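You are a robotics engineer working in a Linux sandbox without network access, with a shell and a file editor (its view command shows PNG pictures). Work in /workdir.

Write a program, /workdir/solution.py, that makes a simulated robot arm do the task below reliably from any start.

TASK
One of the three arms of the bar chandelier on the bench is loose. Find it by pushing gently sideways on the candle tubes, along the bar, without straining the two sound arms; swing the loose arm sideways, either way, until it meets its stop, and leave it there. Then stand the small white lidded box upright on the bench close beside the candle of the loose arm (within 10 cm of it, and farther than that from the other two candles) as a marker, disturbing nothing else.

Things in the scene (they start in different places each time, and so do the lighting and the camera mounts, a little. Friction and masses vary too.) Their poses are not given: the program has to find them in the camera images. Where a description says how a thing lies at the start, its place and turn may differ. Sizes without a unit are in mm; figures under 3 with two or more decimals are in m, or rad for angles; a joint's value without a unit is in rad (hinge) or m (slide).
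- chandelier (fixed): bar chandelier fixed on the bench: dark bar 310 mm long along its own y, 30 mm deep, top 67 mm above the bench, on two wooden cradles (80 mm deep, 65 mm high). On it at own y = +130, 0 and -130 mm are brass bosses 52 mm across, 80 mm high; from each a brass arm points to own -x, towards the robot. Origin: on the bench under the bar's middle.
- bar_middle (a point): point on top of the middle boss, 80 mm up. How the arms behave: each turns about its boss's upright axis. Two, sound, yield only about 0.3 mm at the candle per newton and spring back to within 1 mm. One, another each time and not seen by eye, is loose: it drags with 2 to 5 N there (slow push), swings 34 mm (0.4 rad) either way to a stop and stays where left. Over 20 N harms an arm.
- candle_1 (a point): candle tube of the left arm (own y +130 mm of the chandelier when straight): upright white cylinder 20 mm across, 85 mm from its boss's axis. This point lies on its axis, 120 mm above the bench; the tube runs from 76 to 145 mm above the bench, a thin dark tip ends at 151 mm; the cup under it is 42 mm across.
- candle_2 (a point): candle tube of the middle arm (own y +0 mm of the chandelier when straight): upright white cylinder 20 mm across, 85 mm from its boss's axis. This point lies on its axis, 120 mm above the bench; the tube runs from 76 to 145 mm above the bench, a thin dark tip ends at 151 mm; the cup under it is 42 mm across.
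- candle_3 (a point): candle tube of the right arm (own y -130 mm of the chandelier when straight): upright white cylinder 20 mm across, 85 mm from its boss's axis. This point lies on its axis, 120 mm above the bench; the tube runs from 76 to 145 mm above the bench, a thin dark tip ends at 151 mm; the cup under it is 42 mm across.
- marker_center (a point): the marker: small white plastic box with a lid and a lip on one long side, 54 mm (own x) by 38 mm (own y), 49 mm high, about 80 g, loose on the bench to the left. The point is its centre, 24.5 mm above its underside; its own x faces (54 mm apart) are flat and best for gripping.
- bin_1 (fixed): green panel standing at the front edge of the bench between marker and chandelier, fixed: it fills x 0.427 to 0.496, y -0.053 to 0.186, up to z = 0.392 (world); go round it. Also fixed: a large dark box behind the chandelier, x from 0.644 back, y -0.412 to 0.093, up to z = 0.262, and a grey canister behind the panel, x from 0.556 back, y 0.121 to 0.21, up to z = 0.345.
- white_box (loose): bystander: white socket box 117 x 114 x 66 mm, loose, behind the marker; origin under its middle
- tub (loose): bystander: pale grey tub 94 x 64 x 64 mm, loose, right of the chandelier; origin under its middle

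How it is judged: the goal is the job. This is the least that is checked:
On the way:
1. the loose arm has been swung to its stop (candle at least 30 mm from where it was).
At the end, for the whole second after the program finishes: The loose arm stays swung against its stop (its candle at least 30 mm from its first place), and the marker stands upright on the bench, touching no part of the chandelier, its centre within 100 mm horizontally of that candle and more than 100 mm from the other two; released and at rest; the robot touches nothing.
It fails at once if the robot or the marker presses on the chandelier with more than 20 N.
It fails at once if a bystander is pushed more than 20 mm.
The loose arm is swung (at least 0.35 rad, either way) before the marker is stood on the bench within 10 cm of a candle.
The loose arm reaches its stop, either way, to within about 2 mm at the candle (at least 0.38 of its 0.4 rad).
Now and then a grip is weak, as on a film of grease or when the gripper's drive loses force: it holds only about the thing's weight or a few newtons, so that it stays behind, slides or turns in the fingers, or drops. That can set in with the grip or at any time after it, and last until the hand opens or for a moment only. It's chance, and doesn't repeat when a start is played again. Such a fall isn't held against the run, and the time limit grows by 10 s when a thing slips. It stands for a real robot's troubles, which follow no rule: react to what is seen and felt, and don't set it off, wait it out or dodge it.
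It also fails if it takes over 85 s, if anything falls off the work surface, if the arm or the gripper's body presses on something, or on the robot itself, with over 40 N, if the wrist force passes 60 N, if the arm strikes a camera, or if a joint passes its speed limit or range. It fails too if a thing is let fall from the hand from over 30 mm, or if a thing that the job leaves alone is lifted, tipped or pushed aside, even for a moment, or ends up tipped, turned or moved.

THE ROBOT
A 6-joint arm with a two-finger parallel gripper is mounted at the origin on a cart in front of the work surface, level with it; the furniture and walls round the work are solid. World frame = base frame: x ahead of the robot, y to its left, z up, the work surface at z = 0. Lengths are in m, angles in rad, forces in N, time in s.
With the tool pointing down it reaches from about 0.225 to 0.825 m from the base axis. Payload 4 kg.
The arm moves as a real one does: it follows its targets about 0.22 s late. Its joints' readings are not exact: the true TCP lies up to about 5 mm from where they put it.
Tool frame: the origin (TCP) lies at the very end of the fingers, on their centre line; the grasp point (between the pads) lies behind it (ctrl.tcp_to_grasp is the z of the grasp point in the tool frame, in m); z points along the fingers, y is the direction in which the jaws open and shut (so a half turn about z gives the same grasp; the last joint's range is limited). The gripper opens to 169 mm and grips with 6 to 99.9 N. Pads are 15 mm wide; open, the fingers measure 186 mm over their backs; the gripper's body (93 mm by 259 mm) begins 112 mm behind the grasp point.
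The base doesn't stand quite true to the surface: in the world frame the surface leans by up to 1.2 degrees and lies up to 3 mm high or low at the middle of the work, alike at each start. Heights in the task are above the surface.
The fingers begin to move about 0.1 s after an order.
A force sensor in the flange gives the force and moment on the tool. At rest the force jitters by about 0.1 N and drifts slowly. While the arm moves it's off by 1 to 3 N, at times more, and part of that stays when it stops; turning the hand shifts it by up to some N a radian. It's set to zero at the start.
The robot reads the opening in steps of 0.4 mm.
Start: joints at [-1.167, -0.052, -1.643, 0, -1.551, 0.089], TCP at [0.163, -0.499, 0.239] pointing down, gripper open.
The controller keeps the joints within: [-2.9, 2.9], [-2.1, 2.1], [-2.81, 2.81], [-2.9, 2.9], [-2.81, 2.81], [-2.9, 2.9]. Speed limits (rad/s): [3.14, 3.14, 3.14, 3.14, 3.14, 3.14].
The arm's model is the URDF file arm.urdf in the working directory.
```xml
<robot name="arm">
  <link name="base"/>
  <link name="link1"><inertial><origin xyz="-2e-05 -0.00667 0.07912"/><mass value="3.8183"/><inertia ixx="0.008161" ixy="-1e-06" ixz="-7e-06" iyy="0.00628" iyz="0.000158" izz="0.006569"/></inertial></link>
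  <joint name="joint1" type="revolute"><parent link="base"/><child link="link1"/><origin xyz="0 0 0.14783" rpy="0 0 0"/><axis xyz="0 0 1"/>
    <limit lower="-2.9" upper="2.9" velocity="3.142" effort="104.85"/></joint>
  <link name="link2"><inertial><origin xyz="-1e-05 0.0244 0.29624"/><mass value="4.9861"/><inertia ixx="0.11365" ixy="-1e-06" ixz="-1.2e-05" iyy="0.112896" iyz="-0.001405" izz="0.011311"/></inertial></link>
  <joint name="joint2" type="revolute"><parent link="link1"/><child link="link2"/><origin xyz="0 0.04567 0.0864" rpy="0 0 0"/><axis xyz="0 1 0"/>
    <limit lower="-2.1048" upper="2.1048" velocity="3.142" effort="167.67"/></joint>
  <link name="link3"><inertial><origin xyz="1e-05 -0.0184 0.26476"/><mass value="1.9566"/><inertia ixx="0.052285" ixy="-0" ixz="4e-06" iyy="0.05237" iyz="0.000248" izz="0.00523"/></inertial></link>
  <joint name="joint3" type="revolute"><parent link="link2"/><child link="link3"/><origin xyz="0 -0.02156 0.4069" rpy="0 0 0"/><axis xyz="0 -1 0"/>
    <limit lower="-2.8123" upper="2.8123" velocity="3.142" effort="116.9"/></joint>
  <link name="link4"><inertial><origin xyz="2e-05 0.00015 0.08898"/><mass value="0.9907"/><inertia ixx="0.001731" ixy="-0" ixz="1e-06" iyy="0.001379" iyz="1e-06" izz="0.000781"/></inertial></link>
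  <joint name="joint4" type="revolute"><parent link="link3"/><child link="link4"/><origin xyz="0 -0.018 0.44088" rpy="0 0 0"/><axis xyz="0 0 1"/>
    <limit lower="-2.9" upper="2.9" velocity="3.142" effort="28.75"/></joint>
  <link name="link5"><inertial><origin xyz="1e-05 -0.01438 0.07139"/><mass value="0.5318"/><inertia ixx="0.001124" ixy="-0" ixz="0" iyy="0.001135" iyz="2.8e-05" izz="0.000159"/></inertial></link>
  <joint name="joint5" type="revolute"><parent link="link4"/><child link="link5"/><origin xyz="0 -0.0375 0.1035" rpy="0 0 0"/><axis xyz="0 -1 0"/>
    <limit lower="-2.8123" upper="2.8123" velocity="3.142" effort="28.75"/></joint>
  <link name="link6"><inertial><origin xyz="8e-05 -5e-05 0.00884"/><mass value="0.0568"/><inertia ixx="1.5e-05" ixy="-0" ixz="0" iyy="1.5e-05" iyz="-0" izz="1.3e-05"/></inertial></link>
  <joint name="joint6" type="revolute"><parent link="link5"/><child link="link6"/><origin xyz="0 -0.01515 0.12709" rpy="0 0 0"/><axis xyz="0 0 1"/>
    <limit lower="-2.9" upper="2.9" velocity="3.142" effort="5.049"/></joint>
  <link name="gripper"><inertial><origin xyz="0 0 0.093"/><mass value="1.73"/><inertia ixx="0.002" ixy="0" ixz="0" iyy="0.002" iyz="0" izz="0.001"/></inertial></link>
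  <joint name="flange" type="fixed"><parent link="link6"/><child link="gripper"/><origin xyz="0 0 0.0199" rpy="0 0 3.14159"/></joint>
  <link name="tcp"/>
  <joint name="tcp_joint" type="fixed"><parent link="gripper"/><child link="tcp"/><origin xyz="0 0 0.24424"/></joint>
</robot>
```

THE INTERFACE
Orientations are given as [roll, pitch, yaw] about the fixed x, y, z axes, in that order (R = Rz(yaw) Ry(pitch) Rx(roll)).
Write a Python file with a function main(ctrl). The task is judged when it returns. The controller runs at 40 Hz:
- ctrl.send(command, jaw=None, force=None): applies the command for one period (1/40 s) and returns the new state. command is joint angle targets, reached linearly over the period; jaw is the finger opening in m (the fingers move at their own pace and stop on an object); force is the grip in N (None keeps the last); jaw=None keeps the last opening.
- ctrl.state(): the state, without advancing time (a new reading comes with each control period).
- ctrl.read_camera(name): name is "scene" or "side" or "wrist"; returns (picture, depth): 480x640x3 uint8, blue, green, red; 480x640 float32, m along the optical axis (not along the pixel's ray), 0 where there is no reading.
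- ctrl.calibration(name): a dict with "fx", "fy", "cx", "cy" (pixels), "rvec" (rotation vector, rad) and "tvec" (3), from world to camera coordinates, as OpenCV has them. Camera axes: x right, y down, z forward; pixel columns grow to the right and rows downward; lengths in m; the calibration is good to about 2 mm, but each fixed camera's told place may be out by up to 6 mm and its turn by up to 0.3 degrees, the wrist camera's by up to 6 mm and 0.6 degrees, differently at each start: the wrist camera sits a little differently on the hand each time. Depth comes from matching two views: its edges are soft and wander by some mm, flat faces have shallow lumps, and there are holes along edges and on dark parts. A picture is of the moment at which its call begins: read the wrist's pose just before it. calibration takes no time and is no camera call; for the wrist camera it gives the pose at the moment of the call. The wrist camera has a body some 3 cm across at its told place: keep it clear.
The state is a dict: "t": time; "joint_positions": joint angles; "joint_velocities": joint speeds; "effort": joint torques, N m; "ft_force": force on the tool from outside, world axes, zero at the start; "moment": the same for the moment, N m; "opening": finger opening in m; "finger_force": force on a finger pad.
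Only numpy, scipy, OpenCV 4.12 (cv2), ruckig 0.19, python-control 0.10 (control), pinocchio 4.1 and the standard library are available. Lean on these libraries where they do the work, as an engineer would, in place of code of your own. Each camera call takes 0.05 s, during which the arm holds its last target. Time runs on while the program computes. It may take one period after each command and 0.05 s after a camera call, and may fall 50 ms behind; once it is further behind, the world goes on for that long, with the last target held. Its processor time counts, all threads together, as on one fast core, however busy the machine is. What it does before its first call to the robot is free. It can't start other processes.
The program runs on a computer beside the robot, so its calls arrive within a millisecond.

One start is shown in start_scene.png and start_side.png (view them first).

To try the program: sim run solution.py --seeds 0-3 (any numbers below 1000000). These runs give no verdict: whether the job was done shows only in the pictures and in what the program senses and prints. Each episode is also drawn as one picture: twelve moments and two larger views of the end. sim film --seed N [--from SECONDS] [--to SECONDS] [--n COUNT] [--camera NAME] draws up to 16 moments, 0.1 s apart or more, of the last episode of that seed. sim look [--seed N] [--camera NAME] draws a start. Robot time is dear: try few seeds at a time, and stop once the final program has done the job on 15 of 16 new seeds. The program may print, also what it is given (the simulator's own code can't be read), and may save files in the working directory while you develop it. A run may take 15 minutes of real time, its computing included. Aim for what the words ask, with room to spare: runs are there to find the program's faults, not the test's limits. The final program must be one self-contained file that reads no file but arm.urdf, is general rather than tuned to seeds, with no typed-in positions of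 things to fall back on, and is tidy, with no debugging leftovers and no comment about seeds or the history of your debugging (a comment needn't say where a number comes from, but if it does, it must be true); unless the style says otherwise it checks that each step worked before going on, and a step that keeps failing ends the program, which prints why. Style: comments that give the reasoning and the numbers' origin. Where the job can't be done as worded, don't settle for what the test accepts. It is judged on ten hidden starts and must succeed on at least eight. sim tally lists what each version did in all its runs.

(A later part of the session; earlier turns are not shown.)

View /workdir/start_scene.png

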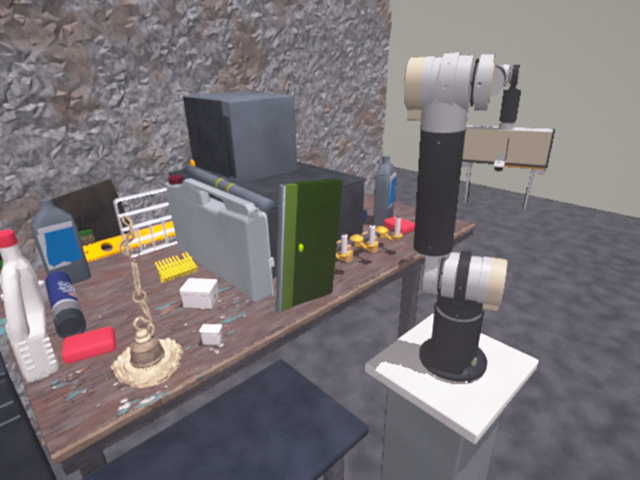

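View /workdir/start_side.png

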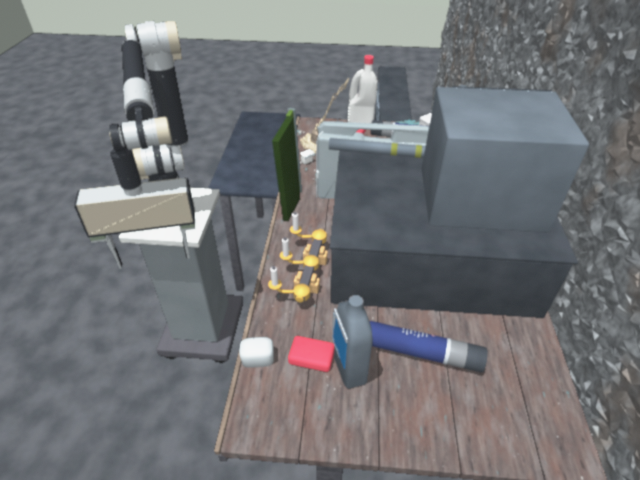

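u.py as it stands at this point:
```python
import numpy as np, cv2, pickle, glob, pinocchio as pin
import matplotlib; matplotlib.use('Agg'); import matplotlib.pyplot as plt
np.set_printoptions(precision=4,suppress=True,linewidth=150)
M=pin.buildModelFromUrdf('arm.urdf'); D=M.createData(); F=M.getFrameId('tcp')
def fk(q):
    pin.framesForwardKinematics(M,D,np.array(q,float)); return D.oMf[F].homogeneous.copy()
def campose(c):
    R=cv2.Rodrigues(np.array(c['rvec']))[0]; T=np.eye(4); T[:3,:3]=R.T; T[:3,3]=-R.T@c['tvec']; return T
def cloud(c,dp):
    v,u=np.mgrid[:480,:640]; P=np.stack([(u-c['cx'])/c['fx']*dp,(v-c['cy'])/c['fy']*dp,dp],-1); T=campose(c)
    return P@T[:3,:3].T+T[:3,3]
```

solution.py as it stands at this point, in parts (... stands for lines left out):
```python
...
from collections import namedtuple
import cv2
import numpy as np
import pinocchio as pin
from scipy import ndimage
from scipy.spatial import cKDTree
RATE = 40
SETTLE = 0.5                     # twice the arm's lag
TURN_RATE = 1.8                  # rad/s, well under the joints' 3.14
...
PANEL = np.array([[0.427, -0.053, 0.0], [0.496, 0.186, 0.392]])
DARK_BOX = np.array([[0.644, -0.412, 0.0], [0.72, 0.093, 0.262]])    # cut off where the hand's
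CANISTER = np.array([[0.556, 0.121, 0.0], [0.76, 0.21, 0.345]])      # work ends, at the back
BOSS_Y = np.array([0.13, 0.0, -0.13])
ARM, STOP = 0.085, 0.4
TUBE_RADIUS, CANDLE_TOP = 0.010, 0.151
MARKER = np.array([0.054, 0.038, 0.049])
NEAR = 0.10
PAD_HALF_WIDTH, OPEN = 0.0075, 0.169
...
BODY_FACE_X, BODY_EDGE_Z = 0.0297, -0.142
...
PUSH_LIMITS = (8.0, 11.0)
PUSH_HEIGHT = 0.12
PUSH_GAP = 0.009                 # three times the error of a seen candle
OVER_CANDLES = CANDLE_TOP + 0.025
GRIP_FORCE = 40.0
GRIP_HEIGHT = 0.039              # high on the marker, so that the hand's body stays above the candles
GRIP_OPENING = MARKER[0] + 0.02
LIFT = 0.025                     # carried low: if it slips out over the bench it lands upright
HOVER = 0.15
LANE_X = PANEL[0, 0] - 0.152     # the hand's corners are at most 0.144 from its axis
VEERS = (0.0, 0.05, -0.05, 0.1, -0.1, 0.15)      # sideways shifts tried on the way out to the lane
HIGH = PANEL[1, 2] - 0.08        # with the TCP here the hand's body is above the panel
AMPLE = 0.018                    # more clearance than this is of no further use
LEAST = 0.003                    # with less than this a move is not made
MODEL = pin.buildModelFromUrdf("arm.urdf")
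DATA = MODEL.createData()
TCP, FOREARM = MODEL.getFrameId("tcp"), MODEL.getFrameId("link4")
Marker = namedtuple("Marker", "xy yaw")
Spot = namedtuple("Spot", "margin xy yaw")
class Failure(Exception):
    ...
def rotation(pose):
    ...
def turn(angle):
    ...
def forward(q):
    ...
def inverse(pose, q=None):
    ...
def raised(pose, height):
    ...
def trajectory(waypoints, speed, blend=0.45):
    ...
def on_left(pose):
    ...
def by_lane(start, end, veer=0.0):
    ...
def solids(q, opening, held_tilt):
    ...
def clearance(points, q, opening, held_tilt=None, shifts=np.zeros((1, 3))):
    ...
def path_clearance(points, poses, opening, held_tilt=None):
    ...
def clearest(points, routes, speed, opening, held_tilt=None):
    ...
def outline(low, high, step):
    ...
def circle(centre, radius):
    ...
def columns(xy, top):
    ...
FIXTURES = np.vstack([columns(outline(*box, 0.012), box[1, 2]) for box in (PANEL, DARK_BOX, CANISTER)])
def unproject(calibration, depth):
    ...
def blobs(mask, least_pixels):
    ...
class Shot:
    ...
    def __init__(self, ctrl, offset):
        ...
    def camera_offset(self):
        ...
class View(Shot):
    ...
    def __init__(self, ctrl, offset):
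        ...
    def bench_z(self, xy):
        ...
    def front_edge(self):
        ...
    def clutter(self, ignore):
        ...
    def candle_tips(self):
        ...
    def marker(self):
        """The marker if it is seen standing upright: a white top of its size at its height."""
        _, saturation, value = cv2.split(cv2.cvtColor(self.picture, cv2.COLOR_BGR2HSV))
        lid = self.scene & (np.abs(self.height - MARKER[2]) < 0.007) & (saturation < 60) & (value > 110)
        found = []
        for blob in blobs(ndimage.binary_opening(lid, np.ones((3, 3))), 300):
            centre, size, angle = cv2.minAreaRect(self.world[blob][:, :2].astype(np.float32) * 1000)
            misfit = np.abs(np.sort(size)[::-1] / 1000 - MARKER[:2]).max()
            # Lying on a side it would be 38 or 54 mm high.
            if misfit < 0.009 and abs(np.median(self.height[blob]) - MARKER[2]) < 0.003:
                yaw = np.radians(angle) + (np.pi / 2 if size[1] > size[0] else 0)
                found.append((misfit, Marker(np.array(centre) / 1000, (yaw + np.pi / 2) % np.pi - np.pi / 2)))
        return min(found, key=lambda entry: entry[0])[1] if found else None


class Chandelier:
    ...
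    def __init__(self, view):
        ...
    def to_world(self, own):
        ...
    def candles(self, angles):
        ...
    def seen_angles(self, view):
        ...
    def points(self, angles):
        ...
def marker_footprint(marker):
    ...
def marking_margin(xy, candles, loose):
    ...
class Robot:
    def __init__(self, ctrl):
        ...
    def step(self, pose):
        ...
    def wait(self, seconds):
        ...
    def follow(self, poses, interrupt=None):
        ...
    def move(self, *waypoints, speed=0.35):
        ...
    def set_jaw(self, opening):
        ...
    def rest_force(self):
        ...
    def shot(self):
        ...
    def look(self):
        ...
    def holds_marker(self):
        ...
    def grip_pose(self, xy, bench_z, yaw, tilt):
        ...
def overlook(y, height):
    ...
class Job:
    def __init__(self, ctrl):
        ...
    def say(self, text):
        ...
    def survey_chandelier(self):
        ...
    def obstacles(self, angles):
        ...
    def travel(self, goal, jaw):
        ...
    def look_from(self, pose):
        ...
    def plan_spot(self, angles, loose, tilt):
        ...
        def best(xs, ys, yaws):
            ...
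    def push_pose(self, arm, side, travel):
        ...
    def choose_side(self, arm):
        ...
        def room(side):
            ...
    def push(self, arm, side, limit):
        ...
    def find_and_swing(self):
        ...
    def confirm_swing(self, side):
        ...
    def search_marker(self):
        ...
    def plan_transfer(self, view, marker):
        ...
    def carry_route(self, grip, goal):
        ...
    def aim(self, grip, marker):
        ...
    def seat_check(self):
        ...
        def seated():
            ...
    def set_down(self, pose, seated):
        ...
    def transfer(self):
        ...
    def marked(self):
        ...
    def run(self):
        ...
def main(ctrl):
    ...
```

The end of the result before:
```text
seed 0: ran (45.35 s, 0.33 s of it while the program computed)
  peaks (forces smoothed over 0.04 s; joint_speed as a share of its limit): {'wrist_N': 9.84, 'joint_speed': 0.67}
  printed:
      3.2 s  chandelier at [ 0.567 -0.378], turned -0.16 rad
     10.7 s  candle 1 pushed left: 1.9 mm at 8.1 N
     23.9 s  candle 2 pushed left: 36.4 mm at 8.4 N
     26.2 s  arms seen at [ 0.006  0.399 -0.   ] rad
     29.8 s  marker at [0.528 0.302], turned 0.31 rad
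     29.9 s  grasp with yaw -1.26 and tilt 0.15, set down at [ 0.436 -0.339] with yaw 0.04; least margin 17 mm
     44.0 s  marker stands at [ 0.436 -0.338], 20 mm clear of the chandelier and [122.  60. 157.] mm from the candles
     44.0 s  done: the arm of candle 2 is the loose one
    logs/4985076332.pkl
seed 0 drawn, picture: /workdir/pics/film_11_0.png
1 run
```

```bash
cd /workdir; cat > pl.py <<'E'
from u import *
import sys
fs=sys.argv[1:]
fig,ax=plt.subplots(2*len(fs),1,figsize=(22,7*len(fs)))
for i,f in enumerate(fs):
    log,shots=pickle.load(open(f,'rb')); t=np.array([s['t'] for q,j,s in log])
    ax[2*i].plot(t,[s['ft_force'] for q,j,s in log]); ax[2*i].plot(t,[s['finger_force']/10 for q,j,s in log],'k')
    ax[2*i+1].plot(t,[fk(s['joint_positions'])[:3,3] for q,j,s in log]); ax[2*i+1].plot(t,[s['opening'] for q,j,s in log],'k')
for a in ax: a.grid()
plt.tight_layout(); plt.savefig('o.png',dpi=85)
ims=[s[1] for s in shots]; ims+=[ims[0]*0]*(-len(ims)%4)
cv2.imwrite('o2.png',cv2.resize(np.vstack([np.hstack(ims[i:i+4]) for i in range(0,len(ims),4)]),None,fx=.7,fy=.7))
E
python3 pl.py logs/4985076332.pkl
```

View /workdir/o.png

View /workdir/o2.png

View /workdir/pics/film_11_0.png

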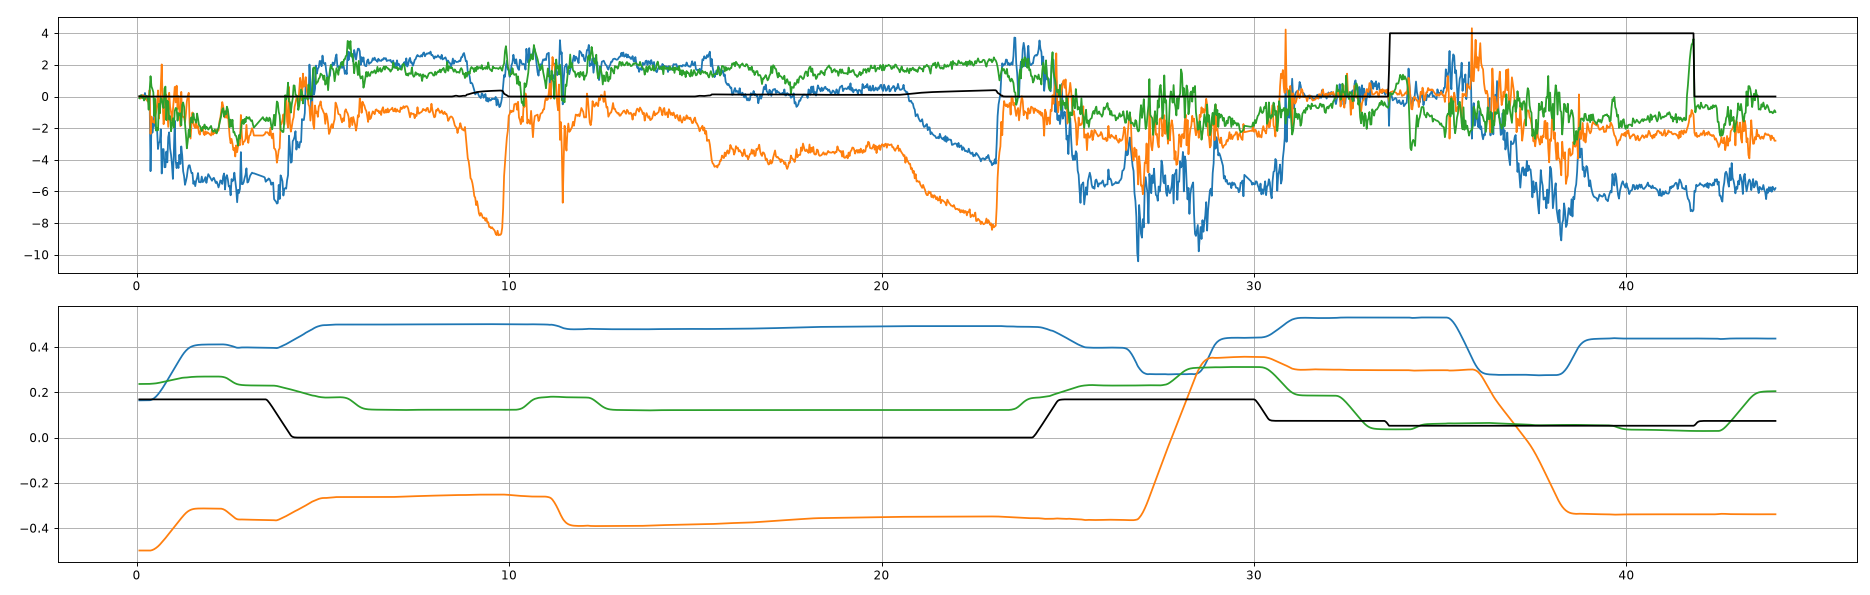

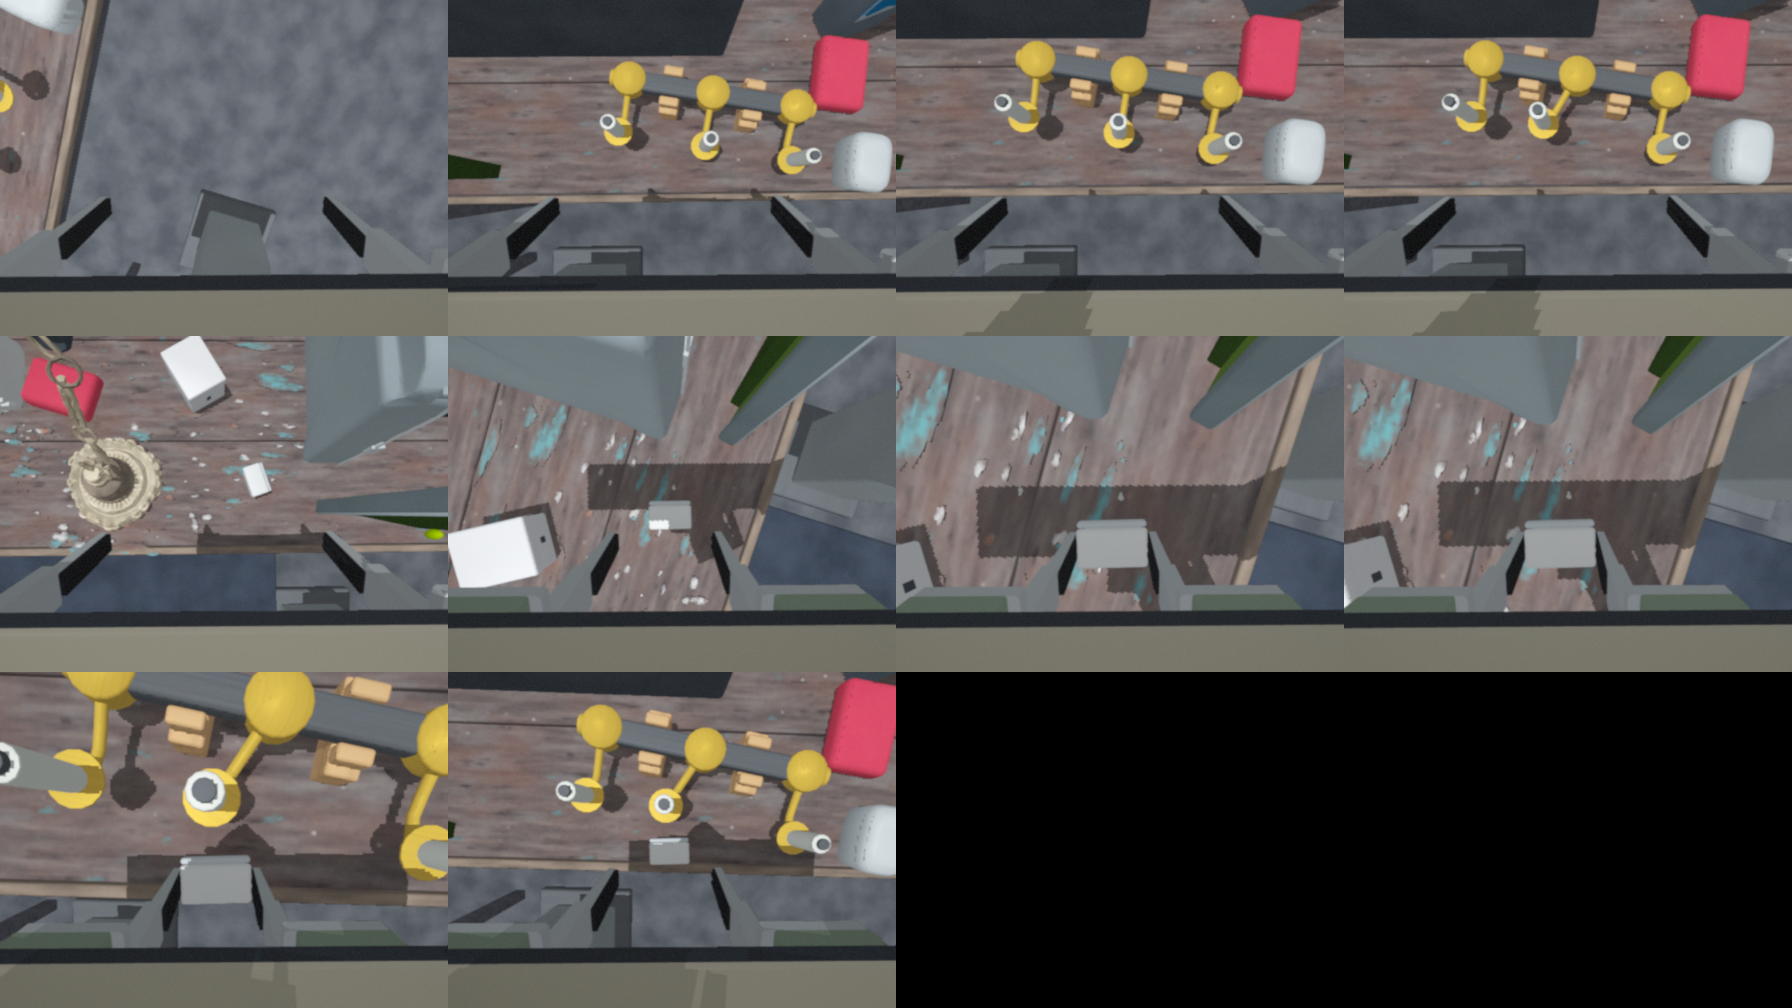

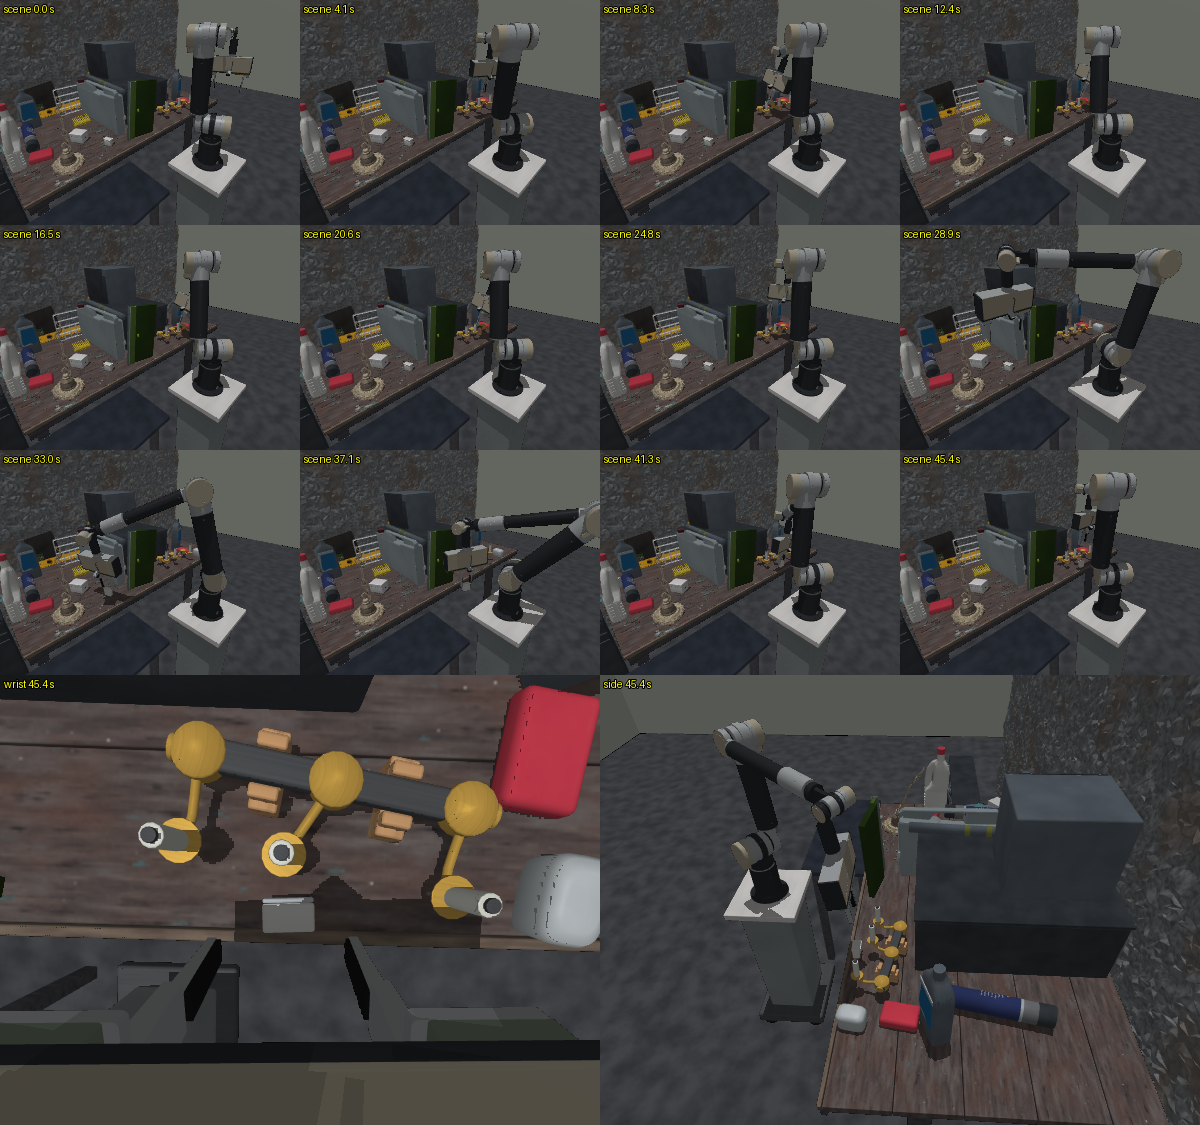

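```bash
cd /workdir; cat > a.py <<'E'
from u import *
import solution as S
log,shots=pickle.load(open('logs/4985076332.pkl','rb')); t=np.array([s['t'] for q,j,s in log])
P=np.array([fk(s['joint_positions'])[:3,3] for q,j,s in log]); C=np.array([fk(q)[:3,3] for q,j,s in log]); Fo=np.array([s['ft_force'] for q,j,s in log])
R=S.turn(-.16)
fig,ax=plt.subplots(1,3,figsize=(22,7))
for a,(t0,t1) in zip(ax,[(6.6,10.1),(13.2,23.4)]):
    m=(t>t0)&(t<t1); a.plot(((P[m,:2]-P[m][0,:2])@R)[:,1]*1e3-9,(Fo[m,:2]-Fo[m][0,:2])@R,'.-'); a.grid()
m=(t>40)&(t<42.6); ax[2].plot(P[m,2]*1e3,Fo[m,2],'.-');ax[2].grid()
plt.savefig('o.png',dpi=80)
class K:
    def __init__(s,e): s.e=e
    def state(s): return s.e[3]
    def calibration(s,n): return s.e[0]
    def read_camera(s,n): return s.e[1],s.e[2]
off=S.Shot(K(shots[0]),np.zeros(3)).camera_offset(); print(off)
for k in [1,2,4,5,9]:
    v=S.View(K(shots[k]),off); print(k,v.plane,v.bench_z(np.array([.436,-.339])),v.bench_z(np.array([.528,.302])),v.marker(),v.candle_tips().ravel())
print(cv2.cvtColor(shots[9][1],cv2.COLOR_BGR2HSV)[255,315],[s['opening'] for q,j,s in log][1400], P[(t>33.9)][0])
a=S.Shot(K(shots[6]),off); px=(np.abs(a.tool-[0,0,-.005])<[.03,.022,.025]).all(-1)&a.sure; print(px.sum(), np.percentile(a.tool[px],[1,50,99],axis=0))
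for k in (7,8): print(np.percentile(abs(S.Shot(K(shots[k]),off).depth-a.depth)[px],[50,75,90,97]))
E
python3 a.py
```

View /workdir/o.png

```text
[ 0.0012 -0.0016  0.0008]
1 [0.0042 0.0124 0.0042] 0.0017997213766552957 0.01015245270786746 None [ 0.5046 -0.2367  0.4844 -0.3639  0.4632 -0.4911]
2 [0.0033 0.0115 0.0044] 0.001961639818972412 0.009622580365906939 None [ 0.5038 -0.2371  0.4832 -0.3645  0.4628 -0.4915]
4 [-0.0002  0.0256  0.0004] -0.008363263515532283 0.008004780199898951 Marker(xy=array([0.5281, 0.3017]), yaw=np.float64(0.3129142708388808)) []
5 [ 0.011   0.0236 -0.0043] -0.007476132226647738 0.008654453314177139 Marker(xy=array([0.5302, 0.2996]), yaw=np.float64(0.29535784740572435)) []
9 [0.0039 0.0147 0.0049] 0.0016530960147250013 0.011421820321833904 Marker(xy=array([ 0.4357, -0.3378]), yaw=np.float64(-1.4800330421377437)) [ 0.5054 -0.2368  0.4966 -0.3327  0.4636 -0.4918]
[ 96   9 149] 0.05254 [0.5309 0.2979 0.0366]
5395 [[-0.0126 -0.0217 -0.0235]
 [ 0.0042 -0.0001 -0.0206]
 [ 0.0191  0.0215 -0.0134]]
[0.0003 0.0005 0.0008 0.0017]
[0.0003 0.0005 0.0008 0.0015]
```

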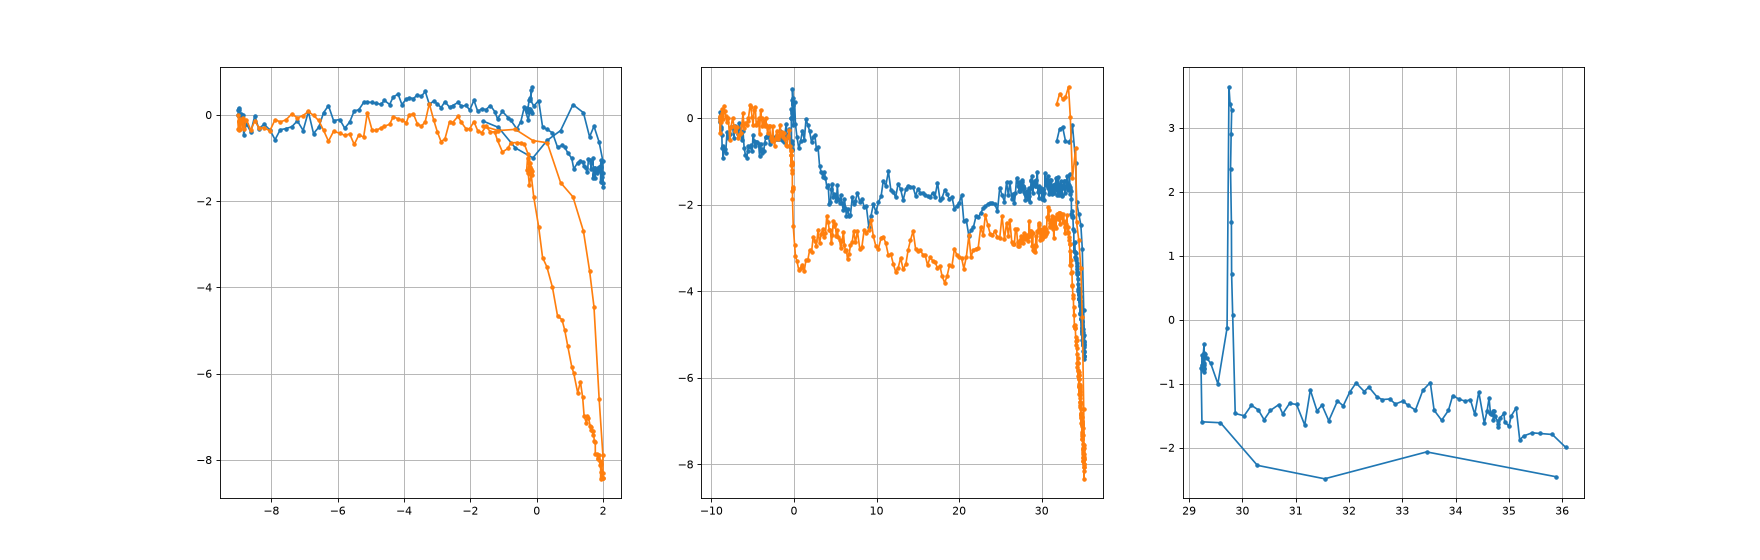

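```bash
cd /workdir; sed -i 's/(value > 110)/(value > 70)/' solution.py; cat solution.py tail.py > dev.py; sim run dev.py --seeds 1-6
```

```text
seed 1: ran (66.03 s, 0.28 s of it while the program computed)
  peaks (forces smoothed over 0.04 s; joint_speed as a share of its limit): {'wrist_N': 9.48, 'joint_speed': 0.64}
  printed:
      3.2 s  chandelier at [ 0.558 -0.365], turned -0.18 rad
     10.9 s  candle 1 pushed left: 2.7 mm at 8.3 N
     17.6 s  candle 2 pushed right: 2.6 mm at 8.2 N
     31.2 s  candle 3 pushed left: 37.0 mm at 8.2 N
     33.5 s  arms seen at [ 0.003 -0.013  0.398] rad
     37.0 s  marker at [0.51  0.328], turned -0.19 rad
     37.0 s  grasp with yaw -1.76 and tilt 0.00, set down at [ 0.448 -0.504] with yaw 1.20; least margin 18 mm
     42.3 s  the marker stayed behind or slid in the fingers
     46.4 s  marker at [0.492 0.331], turned -0.14 rad
     46.5 s  grasp with yaw -1.71 and tilt 0.00, set down at [ 0.448 -0.504] with yaw 1.20; least margin 18 mm
     57.2 s  the marker has shifted in the fingers
     64.7 s  marker stands at [ 0.447 -0.505], 21 mm clear of the chandelier and [287. 157.  61.] mm from the candles
     64.7 s  done: the arm of candle 3 is the loose one
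    logs/5129457950.pkl
seed 2: ran (39.7 s, 0.2 s of it while the program computed)
  peaks (forces smoothed over 0.04 s; joint_speed as a share of its limit): {'wrist_N': 9.7, 'joint_speed': 0.66}
  printed:
      3.2 s  chandelier at [ 0.574 -0.362], turned -0.09 rad
     17.6 s  candle 1 pushed left: 38.7 mm at 8.2 N
     20.0 s  arms seen at [ 0.384 -0.001 -0.007] rad
     23.5 s  marker at [0.54  0.278], turned -0.26 rad
     23.6 s  grasp with yaw -1.83 and tilt 0.15, set down at [ 0.45  -0.202] with yaw 0.11; least margin 18 mm
     38.4 s  marker stands at [ 0.451 -0.203], 21 mm clear of the chandelier and [ 60. 156. 282.] mm from the candles
     38.4 s  done: the arm of candle 1 is the loose one
    logs/5087256206.pkl
seed 3: ran (51.77 s, 0.27 s of it while the program computed)
  peaks (forces smoothed over 0.04 s; joint_speed as a share of its limit): {'wrist_N': 9.22, 'joint_speed': 0.65}
  printed:
      3.2 s  chandelier at [ 0.573 -0.36 ], turned -0.01 rad
     10.6 s  candle 1 pushed left: 2.2 mm at 8.3 N
     17.2 s  candle 2 pushed left: 1.8 mm at 8.2 N
     30.3 s  candle 3 pushed left: 36.3 mm at 8.2 N
     32.5 s  arms seen at [0.002 0.012 0.408] rad
     36.1 s  marker at [0.485 0.273], turned -0.11 rad
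     36.1 s  grasp with yaw -1.68 and tilt 0.30, set down at [ 0.441 -0.491] with yaw 0.28; least margin 18 mm
     50.4 s  marker stands at [ 0.439 -0.49 ], 21 mm clear of the chandelier and [267. 141.  64.] mm from the candles
     50.4 s  done: the arm of candle 3 is the loose one
    logs/5097061339.pkl
seed 4: ran (54.06 s, 0.13 s of it while the program computed)
  peaks (forces smoothed over 0.04 s; joint_speed as a share of its limit): {'wrist_N': 10.28, 'joint_speed': 0.67}
  printed:
      3.2 s  chandelier at [ 0.528 -0.373], turned -0.22 rad
     10.6 s  candle 1 pushed right: 1.7 mm at 8.2 N
     17.2 s  candle 2 pushed right: 2.8 mm at 8.3 N
     30.6 s  candle 3 pushed right: 38.1 mm at 8.4 N
     32.9 s  arms seen at [-0.009 -0.001 -0.415] rad
     36.5 s  marker at [0.472 0.388], turned -0.41 rad
     36.5 s  grasp with yaw -1.98 and tilt 0.00, set down at [ 0.444 -0.577] with yaw 1.55; least margin 18 mm
     52.8 s  marker stands at [ 0.443 -0.578], 23 mm clear of the chandelier and [352. 224.  68.] mm from the candles
     52.8 s  done: the arm of candle 3 is the loose one
    logs/5113304626.pkl
seed 5: ran (46.64 s, 0.27 s of it while the program computed)
  peaks (forces smoothed over 0.04 s; joint_speed as a share of its limit): {'wrist_N': 8.74, 'joint_speed': 0.66}
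  printed:
      3.2 s  chandelier at [ 0.57  -0.243], turned 0.16 rad
     10.3 s  candle 1 pushed left: 2.5 mm at 10.6 N
     23.2 s  candle 2 pushed right: 37.4 mm at 8.3 N
     25.3 s  arms seen at [-0.002 -0.401 -0.001] rad
     28.7 s  marker at [0.523 0.407], turned 0.01 rad
     28.7 s  grasp with yaw -1.56 and tilt 0.00, set down at [ 0.436 -0.288] with yaw -0.04; least margin 18 mm
     38.3 s  the marker has shifted in the fingers
     45.3 s  marker stands at [ 0.438 -0.287], 19 mm clear of the chandelier and [161.  59. 119.] mm from the candles
     45.3 s  done: the arm of candle 2 is the loose one
    logs/5149815471.pkl
seed 6: ran (45.52 s, 0.24 s of it while the program computed)
  peaks (forces smoothed over 0.04 s; joint_speed as a share of its limit): {'wrist_N': 9.19, 'joint_speed': 0.66}
  printed:
      3.1 s  chandelier at [ 0.581 -0.353], turned -0.11 rad
     10.5 s  candle 1 pushed left: 2.4 mm at 8.3 N
     23.8 s  candle 2 pushed left: 37.0 mm at 8.2 N
     26.1 s  arms seen at [0.012 0.413 0.002] rad
     29.6 s  marker at [0.534 0.311], turned -0.20 rad
     29.7 s  grasp with yaw -1.78 and tilt 0.00, set down at [ 0.445 -0.314] with yaw -0.01; least margin 18 mm
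     44.2 s  marker stands at [ 0.447 -0.312], 20 mm clear of the chandelier and [117.  60. 165.] mm from the candles
     44.2 s  done: the arm of candle 2 is the loose one
    logs/5167450206.pkl
seed 1 drawn, picture: /workdir/pics/film_17_1.png
seed 2 drawn, picture: /workdir/pics/film_17_2.png
seed 3 drawn, picture: /workdir/pics/film_17_3.png
seed 4 drawn, picture: /workdir/pics/film_17_4.png
seed 5 drawn, picture: /workdir/pics/film_17_5.png
seed 6 drawn, picture: /workdir/pics/film_17_6.png
6 run
```

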